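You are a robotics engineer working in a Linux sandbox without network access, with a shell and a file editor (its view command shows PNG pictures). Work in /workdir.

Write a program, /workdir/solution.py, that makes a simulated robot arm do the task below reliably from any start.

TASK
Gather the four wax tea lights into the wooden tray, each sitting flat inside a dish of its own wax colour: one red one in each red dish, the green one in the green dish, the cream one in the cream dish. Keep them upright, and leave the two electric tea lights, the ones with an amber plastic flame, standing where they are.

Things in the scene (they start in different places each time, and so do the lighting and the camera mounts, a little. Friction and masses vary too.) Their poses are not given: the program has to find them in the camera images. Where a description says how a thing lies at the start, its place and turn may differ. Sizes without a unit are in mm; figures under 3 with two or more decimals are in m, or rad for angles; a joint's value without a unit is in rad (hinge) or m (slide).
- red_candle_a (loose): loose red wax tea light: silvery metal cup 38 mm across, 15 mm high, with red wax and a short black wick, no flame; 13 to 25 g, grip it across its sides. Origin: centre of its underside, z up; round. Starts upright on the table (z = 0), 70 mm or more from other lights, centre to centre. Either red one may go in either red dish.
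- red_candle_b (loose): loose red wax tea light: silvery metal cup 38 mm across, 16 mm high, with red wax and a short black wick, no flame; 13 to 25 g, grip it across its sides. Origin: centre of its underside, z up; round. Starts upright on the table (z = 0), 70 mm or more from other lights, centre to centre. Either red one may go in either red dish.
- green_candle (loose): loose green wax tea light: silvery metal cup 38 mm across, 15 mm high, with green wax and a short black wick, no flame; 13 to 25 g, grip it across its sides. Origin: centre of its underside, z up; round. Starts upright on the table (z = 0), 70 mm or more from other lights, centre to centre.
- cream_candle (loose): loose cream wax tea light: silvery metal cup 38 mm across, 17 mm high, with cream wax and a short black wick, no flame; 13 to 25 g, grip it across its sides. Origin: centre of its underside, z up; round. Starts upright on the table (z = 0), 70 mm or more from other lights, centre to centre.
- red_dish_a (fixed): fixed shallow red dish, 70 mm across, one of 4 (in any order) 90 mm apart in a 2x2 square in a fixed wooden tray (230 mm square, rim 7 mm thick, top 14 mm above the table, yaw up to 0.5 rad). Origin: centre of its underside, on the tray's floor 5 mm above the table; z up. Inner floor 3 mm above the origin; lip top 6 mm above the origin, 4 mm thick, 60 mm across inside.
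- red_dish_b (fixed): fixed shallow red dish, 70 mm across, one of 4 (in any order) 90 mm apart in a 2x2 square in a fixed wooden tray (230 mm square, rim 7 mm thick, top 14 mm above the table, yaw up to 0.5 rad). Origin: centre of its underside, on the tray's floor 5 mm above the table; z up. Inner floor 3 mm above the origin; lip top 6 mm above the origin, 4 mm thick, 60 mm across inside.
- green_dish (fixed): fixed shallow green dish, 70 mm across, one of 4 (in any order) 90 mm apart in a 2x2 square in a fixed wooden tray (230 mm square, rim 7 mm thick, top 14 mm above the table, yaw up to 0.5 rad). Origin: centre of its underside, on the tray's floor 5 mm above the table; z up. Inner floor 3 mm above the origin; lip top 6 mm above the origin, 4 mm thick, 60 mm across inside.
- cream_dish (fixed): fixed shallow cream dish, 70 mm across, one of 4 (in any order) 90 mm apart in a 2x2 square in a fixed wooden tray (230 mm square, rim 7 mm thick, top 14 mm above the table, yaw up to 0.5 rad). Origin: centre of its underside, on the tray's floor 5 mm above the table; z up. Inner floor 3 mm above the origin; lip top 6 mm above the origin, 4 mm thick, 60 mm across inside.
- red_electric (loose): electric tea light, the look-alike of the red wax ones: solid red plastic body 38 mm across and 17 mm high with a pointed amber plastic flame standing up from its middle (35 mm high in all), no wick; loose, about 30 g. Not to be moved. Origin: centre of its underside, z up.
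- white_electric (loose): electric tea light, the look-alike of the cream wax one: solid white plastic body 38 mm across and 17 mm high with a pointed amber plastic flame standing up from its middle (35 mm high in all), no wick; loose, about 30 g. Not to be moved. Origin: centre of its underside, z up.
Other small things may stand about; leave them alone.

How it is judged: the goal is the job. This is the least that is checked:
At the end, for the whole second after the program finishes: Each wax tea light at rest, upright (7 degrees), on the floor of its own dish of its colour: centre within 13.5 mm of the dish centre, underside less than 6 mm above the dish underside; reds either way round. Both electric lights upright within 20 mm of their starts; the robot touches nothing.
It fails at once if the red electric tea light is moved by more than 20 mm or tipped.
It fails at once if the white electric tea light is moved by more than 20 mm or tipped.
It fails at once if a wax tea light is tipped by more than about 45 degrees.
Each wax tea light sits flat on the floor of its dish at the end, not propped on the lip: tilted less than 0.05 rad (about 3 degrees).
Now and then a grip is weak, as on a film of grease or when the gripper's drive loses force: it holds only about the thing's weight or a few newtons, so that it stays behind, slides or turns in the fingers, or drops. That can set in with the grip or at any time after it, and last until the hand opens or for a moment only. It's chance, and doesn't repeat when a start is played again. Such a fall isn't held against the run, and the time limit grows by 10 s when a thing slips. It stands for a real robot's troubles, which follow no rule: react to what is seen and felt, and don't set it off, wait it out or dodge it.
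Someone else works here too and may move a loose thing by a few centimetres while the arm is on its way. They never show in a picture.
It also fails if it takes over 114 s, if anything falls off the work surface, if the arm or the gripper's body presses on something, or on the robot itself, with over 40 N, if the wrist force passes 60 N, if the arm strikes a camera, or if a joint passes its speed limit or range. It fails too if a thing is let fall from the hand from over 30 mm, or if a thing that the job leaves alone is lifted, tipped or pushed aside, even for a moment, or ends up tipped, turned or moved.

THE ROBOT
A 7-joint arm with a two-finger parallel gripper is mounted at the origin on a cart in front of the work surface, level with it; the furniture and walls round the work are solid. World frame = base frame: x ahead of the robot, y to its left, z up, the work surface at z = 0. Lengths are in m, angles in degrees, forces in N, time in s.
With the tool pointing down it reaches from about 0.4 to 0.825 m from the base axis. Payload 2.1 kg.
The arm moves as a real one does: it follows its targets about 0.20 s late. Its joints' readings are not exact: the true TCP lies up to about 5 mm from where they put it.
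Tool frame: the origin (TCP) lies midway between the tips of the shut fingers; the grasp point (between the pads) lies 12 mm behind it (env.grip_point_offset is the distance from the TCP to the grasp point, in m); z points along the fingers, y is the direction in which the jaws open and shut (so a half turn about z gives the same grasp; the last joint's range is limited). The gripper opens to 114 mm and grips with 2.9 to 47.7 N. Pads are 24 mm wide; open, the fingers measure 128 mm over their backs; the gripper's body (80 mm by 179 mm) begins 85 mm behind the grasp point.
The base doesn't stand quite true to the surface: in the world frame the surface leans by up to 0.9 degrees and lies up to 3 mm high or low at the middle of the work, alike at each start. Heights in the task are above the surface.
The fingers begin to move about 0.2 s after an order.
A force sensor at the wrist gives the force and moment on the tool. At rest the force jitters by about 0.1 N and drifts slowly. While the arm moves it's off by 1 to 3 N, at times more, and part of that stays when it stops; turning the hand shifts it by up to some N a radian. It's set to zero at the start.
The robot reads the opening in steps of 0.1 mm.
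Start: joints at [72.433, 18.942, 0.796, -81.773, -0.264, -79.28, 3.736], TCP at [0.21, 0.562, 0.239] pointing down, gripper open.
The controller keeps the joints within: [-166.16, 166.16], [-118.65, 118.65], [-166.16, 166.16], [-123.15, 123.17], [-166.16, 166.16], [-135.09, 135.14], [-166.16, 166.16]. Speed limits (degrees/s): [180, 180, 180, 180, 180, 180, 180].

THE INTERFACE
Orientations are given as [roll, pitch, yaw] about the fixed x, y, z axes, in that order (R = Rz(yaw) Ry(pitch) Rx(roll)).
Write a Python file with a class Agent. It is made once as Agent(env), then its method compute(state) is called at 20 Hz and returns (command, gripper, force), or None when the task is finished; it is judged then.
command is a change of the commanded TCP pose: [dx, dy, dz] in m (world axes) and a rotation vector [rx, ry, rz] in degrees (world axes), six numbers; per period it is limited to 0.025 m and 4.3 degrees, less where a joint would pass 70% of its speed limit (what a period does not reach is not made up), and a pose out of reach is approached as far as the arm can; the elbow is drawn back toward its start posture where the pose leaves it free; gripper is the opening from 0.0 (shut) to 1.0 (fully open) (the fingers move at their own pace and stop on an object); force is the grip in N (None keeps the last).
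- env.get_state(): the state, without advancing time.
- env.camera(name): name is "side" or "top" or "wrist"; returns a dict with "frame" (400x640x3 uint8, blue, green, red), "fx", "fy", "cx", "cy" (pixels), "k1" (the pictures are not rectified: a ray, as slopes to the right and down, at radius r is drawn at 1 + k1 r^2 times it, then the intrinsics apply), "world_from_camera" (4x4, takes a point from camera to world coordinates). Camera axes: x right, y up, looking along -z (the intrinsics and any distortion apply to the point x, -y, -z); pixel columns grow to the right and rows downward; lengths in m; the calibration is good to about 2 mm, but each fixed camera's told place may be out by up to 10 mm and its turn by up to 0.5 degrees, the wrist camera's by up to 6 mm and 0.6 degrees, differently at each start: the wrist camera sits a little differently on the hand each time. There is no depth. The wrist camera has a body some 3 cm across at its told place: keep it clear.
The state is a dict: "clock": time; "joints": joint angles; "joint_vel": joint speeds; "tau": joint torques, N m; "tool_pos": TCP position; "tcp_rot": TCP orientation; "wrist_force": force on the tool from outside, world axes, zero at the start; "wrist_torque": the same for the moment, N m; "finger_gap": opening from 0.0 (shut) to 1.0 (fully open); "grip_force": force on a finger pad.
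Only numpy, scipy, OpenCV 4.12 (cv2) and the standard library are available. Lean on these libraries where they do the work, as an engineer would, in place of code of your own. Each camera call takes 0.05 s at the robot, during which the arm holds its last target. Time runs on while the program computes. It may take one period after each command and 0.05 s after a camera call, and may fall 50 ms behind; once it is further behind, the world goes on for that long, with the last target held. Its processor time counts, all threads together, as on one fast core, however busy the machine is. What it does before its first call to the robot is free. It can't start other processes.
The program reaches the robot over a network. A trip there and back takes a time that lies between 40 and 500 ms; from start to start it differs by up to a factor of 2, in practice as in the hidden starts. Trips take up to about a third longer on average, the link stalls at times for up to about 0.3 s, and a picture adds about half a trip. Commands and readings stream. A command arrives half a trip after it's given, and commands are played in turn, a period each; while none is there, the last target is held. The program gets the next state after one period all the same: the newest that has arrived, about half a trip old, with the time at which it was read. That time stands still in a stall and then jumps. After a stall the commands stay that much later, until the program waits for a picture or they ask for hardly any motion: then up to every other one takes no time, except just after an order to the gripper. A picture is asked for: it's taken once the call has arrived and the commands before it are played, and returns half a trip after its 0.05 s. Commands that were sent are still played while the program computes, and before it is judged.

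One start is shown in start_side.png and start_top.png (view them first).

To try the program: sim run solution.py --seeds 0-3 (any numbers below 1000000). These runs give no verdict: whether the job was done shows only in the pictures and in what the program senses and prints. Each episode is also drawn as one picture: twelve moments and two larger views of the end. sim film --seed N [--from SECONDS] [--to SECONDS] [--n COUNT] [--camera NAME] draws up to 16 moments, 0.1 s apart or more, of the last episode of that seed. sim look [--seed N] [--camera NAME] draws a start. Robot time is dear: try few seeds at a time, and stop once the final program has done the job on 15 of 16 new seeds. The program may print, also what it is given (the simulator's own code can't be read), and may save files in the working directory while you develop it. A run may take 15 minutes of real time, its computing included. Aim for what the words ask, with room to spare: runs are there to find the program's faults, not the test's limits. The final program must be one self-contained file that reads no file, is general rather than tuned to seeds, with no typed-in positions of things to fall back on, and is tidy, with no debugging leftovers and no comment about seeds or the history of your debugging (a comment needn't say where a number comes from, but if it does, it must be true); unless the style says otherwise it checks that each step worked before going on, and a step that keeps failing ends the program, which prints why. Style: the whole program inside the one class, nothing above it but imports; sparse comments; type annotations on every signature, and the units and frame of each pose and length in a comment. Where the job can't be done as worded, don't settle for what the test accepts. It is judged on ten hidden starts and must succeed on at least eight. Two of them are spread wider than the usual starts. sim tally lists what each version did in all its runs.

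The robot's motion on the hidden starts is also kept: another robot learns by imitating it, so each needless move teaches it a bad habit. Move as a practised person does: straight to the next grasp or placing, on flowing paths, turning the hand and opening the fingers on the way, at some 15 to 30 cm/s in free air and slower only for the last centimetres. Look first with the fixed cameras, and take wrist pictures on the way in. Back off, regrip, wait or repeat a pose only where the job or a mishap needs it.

View /workdir/start_side.png

View /workdir/start_top.png

```bash
cd /workdir; ls -la; sim --help; sim run --help; sim look --help; sim film --help; nproc; python3 -V
```

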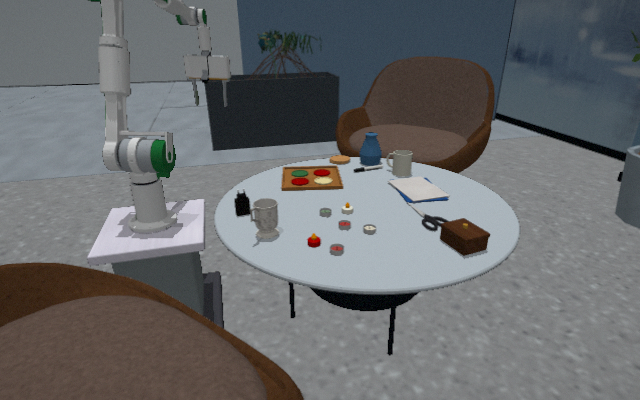

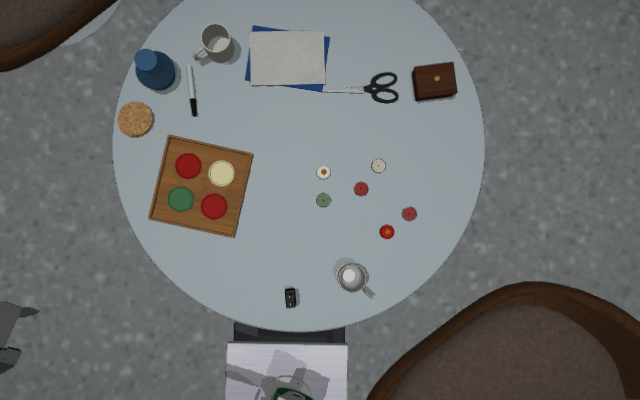

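```text
total 664
drwxr-xr-x  3 agent agent   4096 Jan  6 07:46 .
drwxr-xr-x 23 root  root    4096 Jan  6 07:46 ..
drwxr-xr-x  2 agent agent   4096 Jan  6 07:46 pics
-rw-r--r--  1 agent agent 388843 Jan  1  1970 start_side.png
-rw-r--r--  1 agent agent 277046 Jan  1  1970 start_top.png
usage: sim [-h] {run,look,film,tally} ...

positional arguments:
  {run,look,film,tally}

options:
  -h, --help            show this help message and exit
usage: sim run [-h] [--seeds SEEDS] [--film] program

positional arguments:
  program

options:
  -h, --help     show this help message and exit
  --seeds SEEDS
  --film
usage: sim look [-h] [--seed SEED] [--camera CAMERA]

options:
  -h, --help       show this help message and exit
  --seed SEED
  --camera CAMERA
usage: sim film [-h] [--seed SEED] [--from START] [--to STOP] [--n N]
                [--camera CAMERA]

options:
  -h, --help       show this help message and exit
  --seed SEED
  --from START
  --to STOP
  --n N
  --camera CAMERA
4
Python 3.13.15
```

```bash
cd /workdir; for s in 0 1 2 3 4 5 6 7; do sim look --seed $s --camera top; done; sim look --seed 0 --camera wrist; sim look --seed 1; ls pics; sim tally
```

```text
picture: /workdir/pics/look_1.png
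picture: /workdir/pics/look_2.png
picture: /workdir/pics/look_3.png
picture: /workdir/pics/look_4.png
picture: /workdir/pics/look_5.png
picture: /workdir/pics/look_6.png
picture: /workdir/pics/look_7.png
picture: /workdir/pics/look_8.png
picture: /workdir/pics/look_9.png
picture: /workdir/pics/look_10.png
look_1.png
look_10.png
look_2.png
look_3.png
look_4.png
look_5.png
look_6.png
look_7.png
look_8.png
look_9.png
no runs yet
```

```bash
cd /workdir; python3 -c "
import cv2,numpy as np
im=[cv2.imread(f'pics/look_{i}.png') for i in range(1,11)]
print([i.shape for i in im])
cv2.imwrite('m.png',np.vstack([np.hstack(im[i:i+2]) for i in range(0,8,2)]))
"
```

View /workdir/m.png

View /workdir/pics/look_9.png

View /workdir/pics/look_10.png

```text
[(400, 640, 3), (400, 640, 3), (400, 640, 3), (400, 640, 3), (400, 640, 3), (400, 640, 3), (400, 640, 3), (400, 640, 3), (400, 640, 3), (400, 640, 3)]
```

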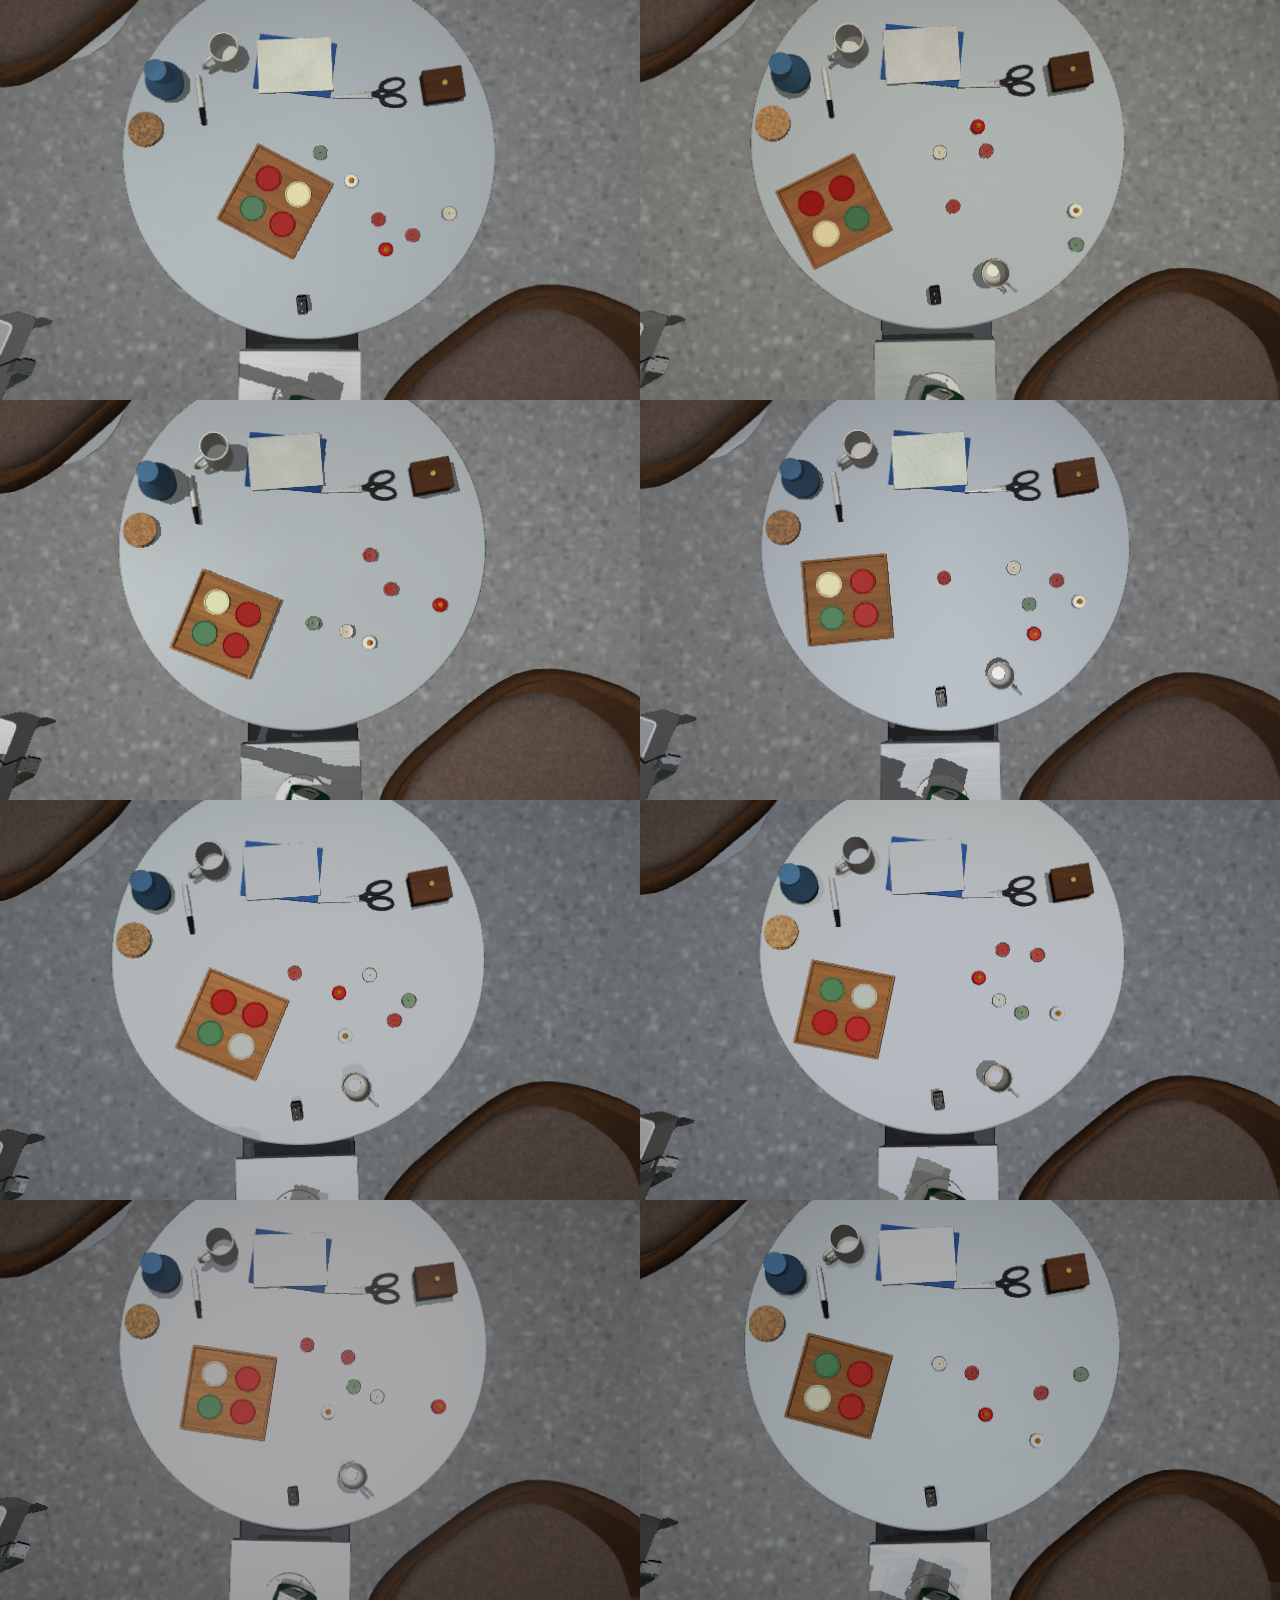

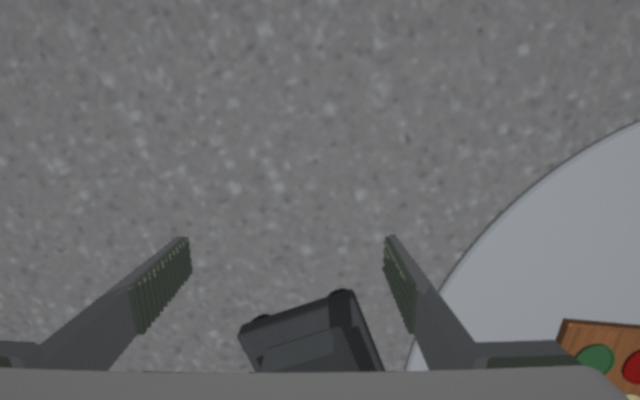

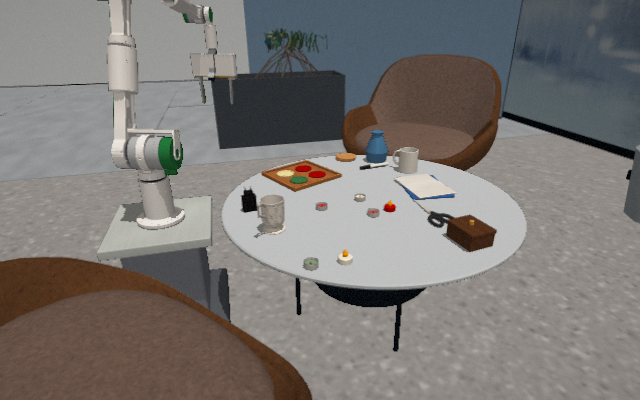

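```bash
cd /workdir; mkdir -p d; cat > probe.py <<'E'
import numpy as np, pickle, time
from scipy.spatial.transform import Rotation as R
class Agent:
    def __init__(s, env):
        s.env=env; s.g=None; s.log=[]; s.pics=[]
        print(env.get_state(), env.grip_point_offset)
    def snap(s,n):
        a=s.env.get_state(); c=s.env.camera(n); b=s.env.get_state()
        s.pics.append((n,c,a,b)); print(n,a['clock'],b['clock'],{k:v for k,v in c.items() if k!='frame'})
    def run(s):
        s.snap('top'); s.snap('side'); s.snap('wrist')
        p=np.array(s.st['tool_pos']); r=R.from_euler('xyz',s.st['tcp_rot'],degrees=True)
        r0=r
        for tgt,yaw,g in [((.55,.2,.16),-50,.6),((.55,-.15,.16),-72,.6),((.55,-.15,.10),-72,.6)]:
            tgt=np.array(tgt); r1=R.from_euler('z',yaw,degrees=True)*r0
            n=int(max(np.linalg.norm(tgt-p)/.01,10)); rv=(r1*r.inv()).as_rotvec(degrees=True)
            u=np.linspace(0,1,n+1); u=np.diff(u*u*(3-2*u))
            for i,k in enumerate(u):
                yield (np.r_[(tgt-p)*k,rv*k],g,10)
                if i==n//2: s.snap('wrist')
            p=tgt; r=r1
            s.snap('wrist')
            for i in range(15): yield (np.zeros(6),g,10)
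            s.snap('wrist'); print(s.st)
        for i in range(25): yield (np.zeros(6),0.0,10)
        s.snap('wrist'); s.snap('top'); s.snap('side')
        pickle.dump((s.pics,s.log),open(f'/workdir/d/probe{int(time.time())}.pkl','wb'))
    def compute(s, st):
        s.st=st
        if s.g is None: s.g=s.run()
        c=next(s.g,None); s.log.append((st,c)); return c
E
sim run probe.py --seeds 4; ls d pics
```

```text
seed 4: ran (11.51 s)
  peaks (forces smoothed over 0.04 s; joint_speed as a share of its limit): {'wrist_N': 2.51, 'joint_speed': 0.23}
  printed:
    {'clock': 0.0, 'joints': array([ 72.32988218,  18.94299199,   0.98282389, -81.77747069,
            -0.27423938, -79.09040423,   3.75223426]), 'joint_vel': array([ 0.10075496, -0.04295053,  0.11405477,  0.05007603,  0.74514852,
           -0.01424547, -0.0108211 ]), 'tau': array([ 2.13679469e-01, -2.38873716e+01, -6.80722922e-01,  1.25488862e+01,
           -4.69001573e-01,  1.80432712e-02, -5.20074659e-03]), 'tool_pos': array([0.20989253, 0.5635044 , 0.23840003]), 'tcp_rot': array([-179.93796652,   -0.18822919,   69.55806975]), 'wrist_force': array([0., 0., 0.]), 'wrist_torque': array([ 0.00701133, -0.00503583,  0.00752937]), 'grip_force': 0.0, 'finger_gap': 0.9999823850625329} 0.0115
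    top 0.0 0.1 {'fx': 546.1026800551778, 'fy': 546.1026800551778, 'cx': 310.49722201638406, 'cy': 203.81217478584324, 'k1': 0.06308467857831702, 'world_from_camera': array([[-0.03559521,  0.99685449, -0.07081033,  0.43748479],
           [-0.99932229, -0.03483931,  0.0118819 , -0.02839827],
           [ 0.00937754,  0.07118528,  0.99741903,  1.4480852 ],
           [ 0.        ,  0.        ,  0.        ,  1.        ]])}
    side 0.1 0.2167 {'fx': 398.69027692964994, 'fy': 398.69027692964994, 'cx': 325.02829663397495, 'cy': 200.60062796934076, 'k1': 0.020532518857874608, 'world_from_camera': array([[ 0.96658269,  0.07910911, -0.24384351,  0.21349194],
           [-0.25513195,  0.38966232, -0.88491297, -1.21305597],
           [ 0.02501195,  0.91755383,  0.39682411,  0.5686482 ],
           [ 0.        ,  0.        ,  0.        ,  1.        ]])}
    wrist 0.2167 0.3333 {'fx': 324.2740692715522, 'fy': 324.2740692715522, 'cx': 321.9519907760265, 'cy': 200.0712284429534, 'k1': -0.04103205188616904, 'world_from_camera': array([[ 0.93744749,  0.33628186,  0.09003732,  0.25779363],
           [-0.34812155,  0.90694544,  0.23719474,  0.62723117],
           [-0.00189465, -0.25370155,  0.96728069,  0.41764231],
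           [ 0.        ,  0.        ,  0.        ,  1.        ]])}
    wrist 1.6417 1.7583 {'fx': 324.2740692715522, 'fy': 324.2740692715522, 'cx': 321.9519907760265, 'cy': 200.0712284429534, 'k1': -0.04103205188616904, 'world_from_camera': array([[ 7.51059960e-01,  6.38035883e-01,  1.69762033e-01,
             4.20721702e-01],
           [-6.60233820e-01,  7.25998604e-01,  1.92398884e-01,
             4.53746668e-01],
           [-4.89607050e-04, -2.56585733e-01,  9.66521351e-01,
             3.85058463e-01],
           [ 0.00000000e+00,  0.00000000e+00,  0.00000000e+00,
             1.00000000e+00]])}
    wrist 2.9583 3.0667 {'fx': 324.2740692715522, 'fy': 324.2740692715522, 'cx': 321.9519907760265, 'cy': 200.0712284429534, 'k1': -0.04103205188616904, 'world_from_camera': array([[ 3.51425447e-01,  9.04723805e-01,  2.40779966e-01,
             6.22566687e-01],
           [-9.36215644e-01,  3.39782854e-01,  8.97099762e-02,
             2.10935101e-01],
           [-6.50153174e-04, -2.56948340e-01,  9.66424921e-01,
             3.40501811e-01],
           [ 0.00000000e+00,  0.00000000e+00,  0.00000000e+00,
             1.00000000e+00]])}
    wrist 3.8167 3.9417 {'fx': 324.2740692715522, 'fy': 324.2740692715522, 'cx': 321.9519907760265, 'cy': 200.0712284429534, 'k1': -0.04103205188616904, 'world_from_camera': array([[ 3.35026155e-01,  9.10752215e-01,  2.41428825e-01,
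             6.30996079e-01],
           [-9.42208661e-01,  3.23993503e-01,  8.52704523e-02,
             2.03381658e-01],
           [-5.61117294e-04, -2.56044162e-01,  9.66664923e-01,
             3.39399959e-01],
           [ 0.00000000e+00,  0.00000000e+00,  0.00000000e+00,
             1.00000000e+00]])}
    {'clock': 3.8167, 'joints': array([ 32.16683624,  22.15753351, -11.50812526, -88.80950815,
             4.5974911 , -69.43303598,   0.35645444]), 'joint_vel': array([-2.98687605, -1.35000547,  3.94731334, -1.32725013, -1.783589  ,
            0.08154356,  1.30351647]), 'tau': array([ -1.16349752, -24.24321303,  -0.62291837,   7.64687957,
            -0.54113444,   0.24095351,   0.05022864]), 'tool_pos': array([0.55125275, 0.1990789 , 0.16034592]), 'tcp_rot': array([ 1.79990802e+02, -6.43938939e-02,  1.95185132e+01]), 'wrist_force': array([-0.27678811,  0.52126571,  0.05805066]), 'wrist_torque': array([ 6.54470536e-03,  1.41126020e-02, -6.56812744e-05]), 'grip_force': 0.0, 'finger_gap': 0.5997269684692619}
    wrist 4.8333 5.1417 {'fx': 324.2740692715522, 'fy': 324.2740692715522, 'cx': 321.9519907760265, 'cy': 200.0712284429534, 'k1': -0.04103205188616904, 'world_from_camera': array([[ 2.02266460e-01,  9.46530928e-01,  2.51331417e-01,
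             6.31060102e-01],
           [-9.79330526e-01,  1.95488597e-01,  5.19223410e-02,
             6.47066145e-02],
           [ 1.36754432e-05, -2.56638677e-01,  9.66507418e-01,
             3.39411343e-01],
           [ 0.00000000e+00,  0.00000000e+00,  0.00000000e+00,
             1.00000000e+00]])}
    wrist 5.9917 6.1083 {'fx': 324.2740692715522, 'fy': 324.2740692715522, 'cx': 321.9519907760265, 'cy': 200.0712284429534, 'k1': -0.04103205188616904, 'world_from_camera': array([[-0.02872981,  0.96644919,  0.25524607,  0.62463036],
           [-0.99958648, -0.02746864, -0.00850507, -0.16229239],
           [-0.00120846, -0.25538487,  0.96683872,  0.3396749 ],
           [ 0.        ,  0.        ,  0.        ,  1.        ]])}
    wrist 6.85 6.975 {'fx': 324.2740692715522, 'fy': 324.2740692715522, 'cx': 321.9519907760265, 'cy': 200.0712284429534, 'k1': -0.04103205188616904, 'world_from_camera': array([[-4.21552816e-02,  9.65676742e-01,  2.56303261e-01,
             6.27006381e-01],
           [-9.99110973e-01, -4.06310500e-02, -1.12419341e-02,
            -1.77329234e-01],
           [-4.42203687e-04, -2.56549307e-01,  9.66531043e-01,
             3.39415226e-01],
           [ 0.00000000e+00,  0.00000000e+00,  0.00000000e+00,
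             1.00000000e+00]])}
    {'clock': 6.85, 'joints': array([ -1.84842627,  20.8004274 , -12.70183459, -90.81722066,
             4.78916228, -68.87597025, -13.00183888]), 'joint_vel': array([-3.18169334, -1.48466641,  4.2854403 , -1.33257791, -1.79812627,
            0.04539619,  1.34821696]), 'tau': array([ -1.24983593, -23.45595671,  -0.62018416,   7.58022802,
            -0.55075332,   0.15306583,   0.05225452]), 'tool_pos': array([ 0.55141198, -0.15152898,  0.16038072]), 'tcp_rot': array([ 1.79980648e+02, -3.75584057e-02, -2.47121333e+00]), 'wrist_force': array([-0.15467246,  0.60472727, -0.02691937]), 'wrist_torque': array([ 0.01265087,  0.01135342, -0.0079115 ]), 'grip_force': 0.0, 'finger_gap': 0.5997269684692619}
    wrist 7.2833 7.4 {'fx': 324.2740692715522, 'fy': 324.2740692715522, 'cx': 321.9519907760265, 'cy': 200.0712284429534, 'k1': -0.04103205188616904, 'world_from_camera': array([[-4.25748872e-02,  9.66913369e-01,  2.51527166e-01,
             6.26080839e-01],
           [-9.99093263e-01, -4.11596712e-02, -1.08872799e-02,
            -1.77518331e-01],
           [-1.74281008e-04, -2.51762622e-01,  9.67789002e-01,
             3.30464804e-01],
           [ 0.00000000e+00,  0.00000000e+00,  0.00000000e+00,
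             1.00000000e+00]])}
    wrist 7.6 7.7083 {'fx': 324.2740692715522, 'fy': 324.2740692715522, 'cx': 321.9519907760265, 'cy': 200.0712284429534, 'k1': -0.04103205188616904, 'world_from_camera': array([[-4.27325008e-02,  9.65894978e-01,  2.55383683e-01,
             6.26239333e-01],
           [-9.99086546e-01, -4.12910512e-02, -1.10055884e-02,
            -1.77492530e-01],
           [-8.51818633e-05, -2.55620698e-01,  9.66777147e-01,
             2.95977029e-01],
           [ 0.00000000e+00,  0.00000000e+00,  0.00000000e+00,
             1.00000000e+00]])}
    wrist 8.4667 8.575 {'fx': 324.2740692715522, 'fy': 324.2740692715522, 'cx': 321.9519907760265, 'cy': 200.0712284429534, 'k1': -0.04103205188616904, 'world_from_camera': array([[-4.25188619e-02,  9.65030324e-01,  2.58667006e-01,
             6.26351377e-01],
           [-9.99095331e-01, -4.08576595e-02, -1.17970826e-02,
            -1.77375438e-01],
           [-8.16013976e-04, -2.58934596e-01,  9.65894512e-01,
             2.77729557e-01],
           [ 0.00000000e+00,  0.00000000e+00,  0.00000000e+00,
             1.00000000e+00]])}
    {'clock': 8.4667, 'joints': array([ -5.22896902,  23.03966223,  -8.31459356, -95.77605295,
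             3.67224035, -61.59312453, -12.14781869]), 'joint_vel': array([-1.95496899, -1.0505652 ,  2.50311884, -0.43506828, -1.28585989,
            0.02287144,  0.95147129]), 'tau': array([ -1.21727793, -24.44115269,  -0.52145586,   7.08185192,
            -0.55752413,   0.24593437,   0.07958819]), 'tool_pos': array([ 0.54995842, -0.1514345 ,  0.09864997]), 'tcp_rot': array([-1.79988946e+02,  1.42405758e-01, -2.49759883e+00]), 'wrist_force': array([-0.49488611,  0.77596905,  0.10769939]), 'wrist_torque': array([ 0.01000995,  0.00940085, -0.00217661]), 'grip_force': 0.0, 'finger_gap': 0.5997269684692619}
    wrist 9.8333 9.9583 {'fx': 324.2740692715522, 'fy': 324.2740692715522, 'cx': 321.9519907760265, 'cy': 200.0712284429534, 'k1': -0.04103205188616904, 'world_from_camera': array([[-4.25487335e-02,  9.65595242e-01,  2.56545190e-01,
             6.26194219e-01],
           [-9.99094174e-01, -4.09522899e-02, -1.15646504e-02,
            -1.77366064e-01],
           [-6.60658359e-04, -2.56804866e-01,  9.66463049e-01,
             2.79161959e-01],
           [ 0.00000000e+00,  0.00000000e+00,  0.00000000e+00,
             1.00000000e+00]])}
    top 9.9583 10.075 {'fx': 546.1026800551778, 'fy': 546.1026800551778, 'cx': 310.49722201638406, 'cy': 203.81217478584324, 'k1': 0.06308467857831702, 'world_from_camera': array([[-0.03559521,  0.99685449, -0.07081033,  0.43748479],
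           [-0.99932229, -0.03483931,  0.0118819 , -0.02839827],
           [ 0.00937754,  0.07118528,  0.99741903,  1.4480852 ],
           [ 0.        ,  0.        ,  0.        ,  1.        ]])}
    side 10.075 10.1917 {'fx': 398.69027692964994, 'fy': 398.69027692964994, 'cx': 325.02829663397495, 'cy': 200.60062796934076, 'k1': 0.020532518857874608, 'world_from_camera': array([[ 0.96658269,  0.07910911, -0.24384351,  0.21349194],
           [-0.25513195,  0.38966232, -0.88491297, -1.21305597],
           [ 0.02501195,  0.91755383,  0.39682411,  0.5686482 ],
           [ 0.        ,  0.        ,  0.        ,  1.        ]])}
seed 4 drawn, picture: /workdir/pics/film_1_4.png
1 run
d:
probe1799221729.pkl

pics:
film_1_4.png
look_1.png
look_10.png
look_2.png
look_3.png
look_4.png
look_5.png
look_6.png
look_7.png
look_8.png
look_9.png
```

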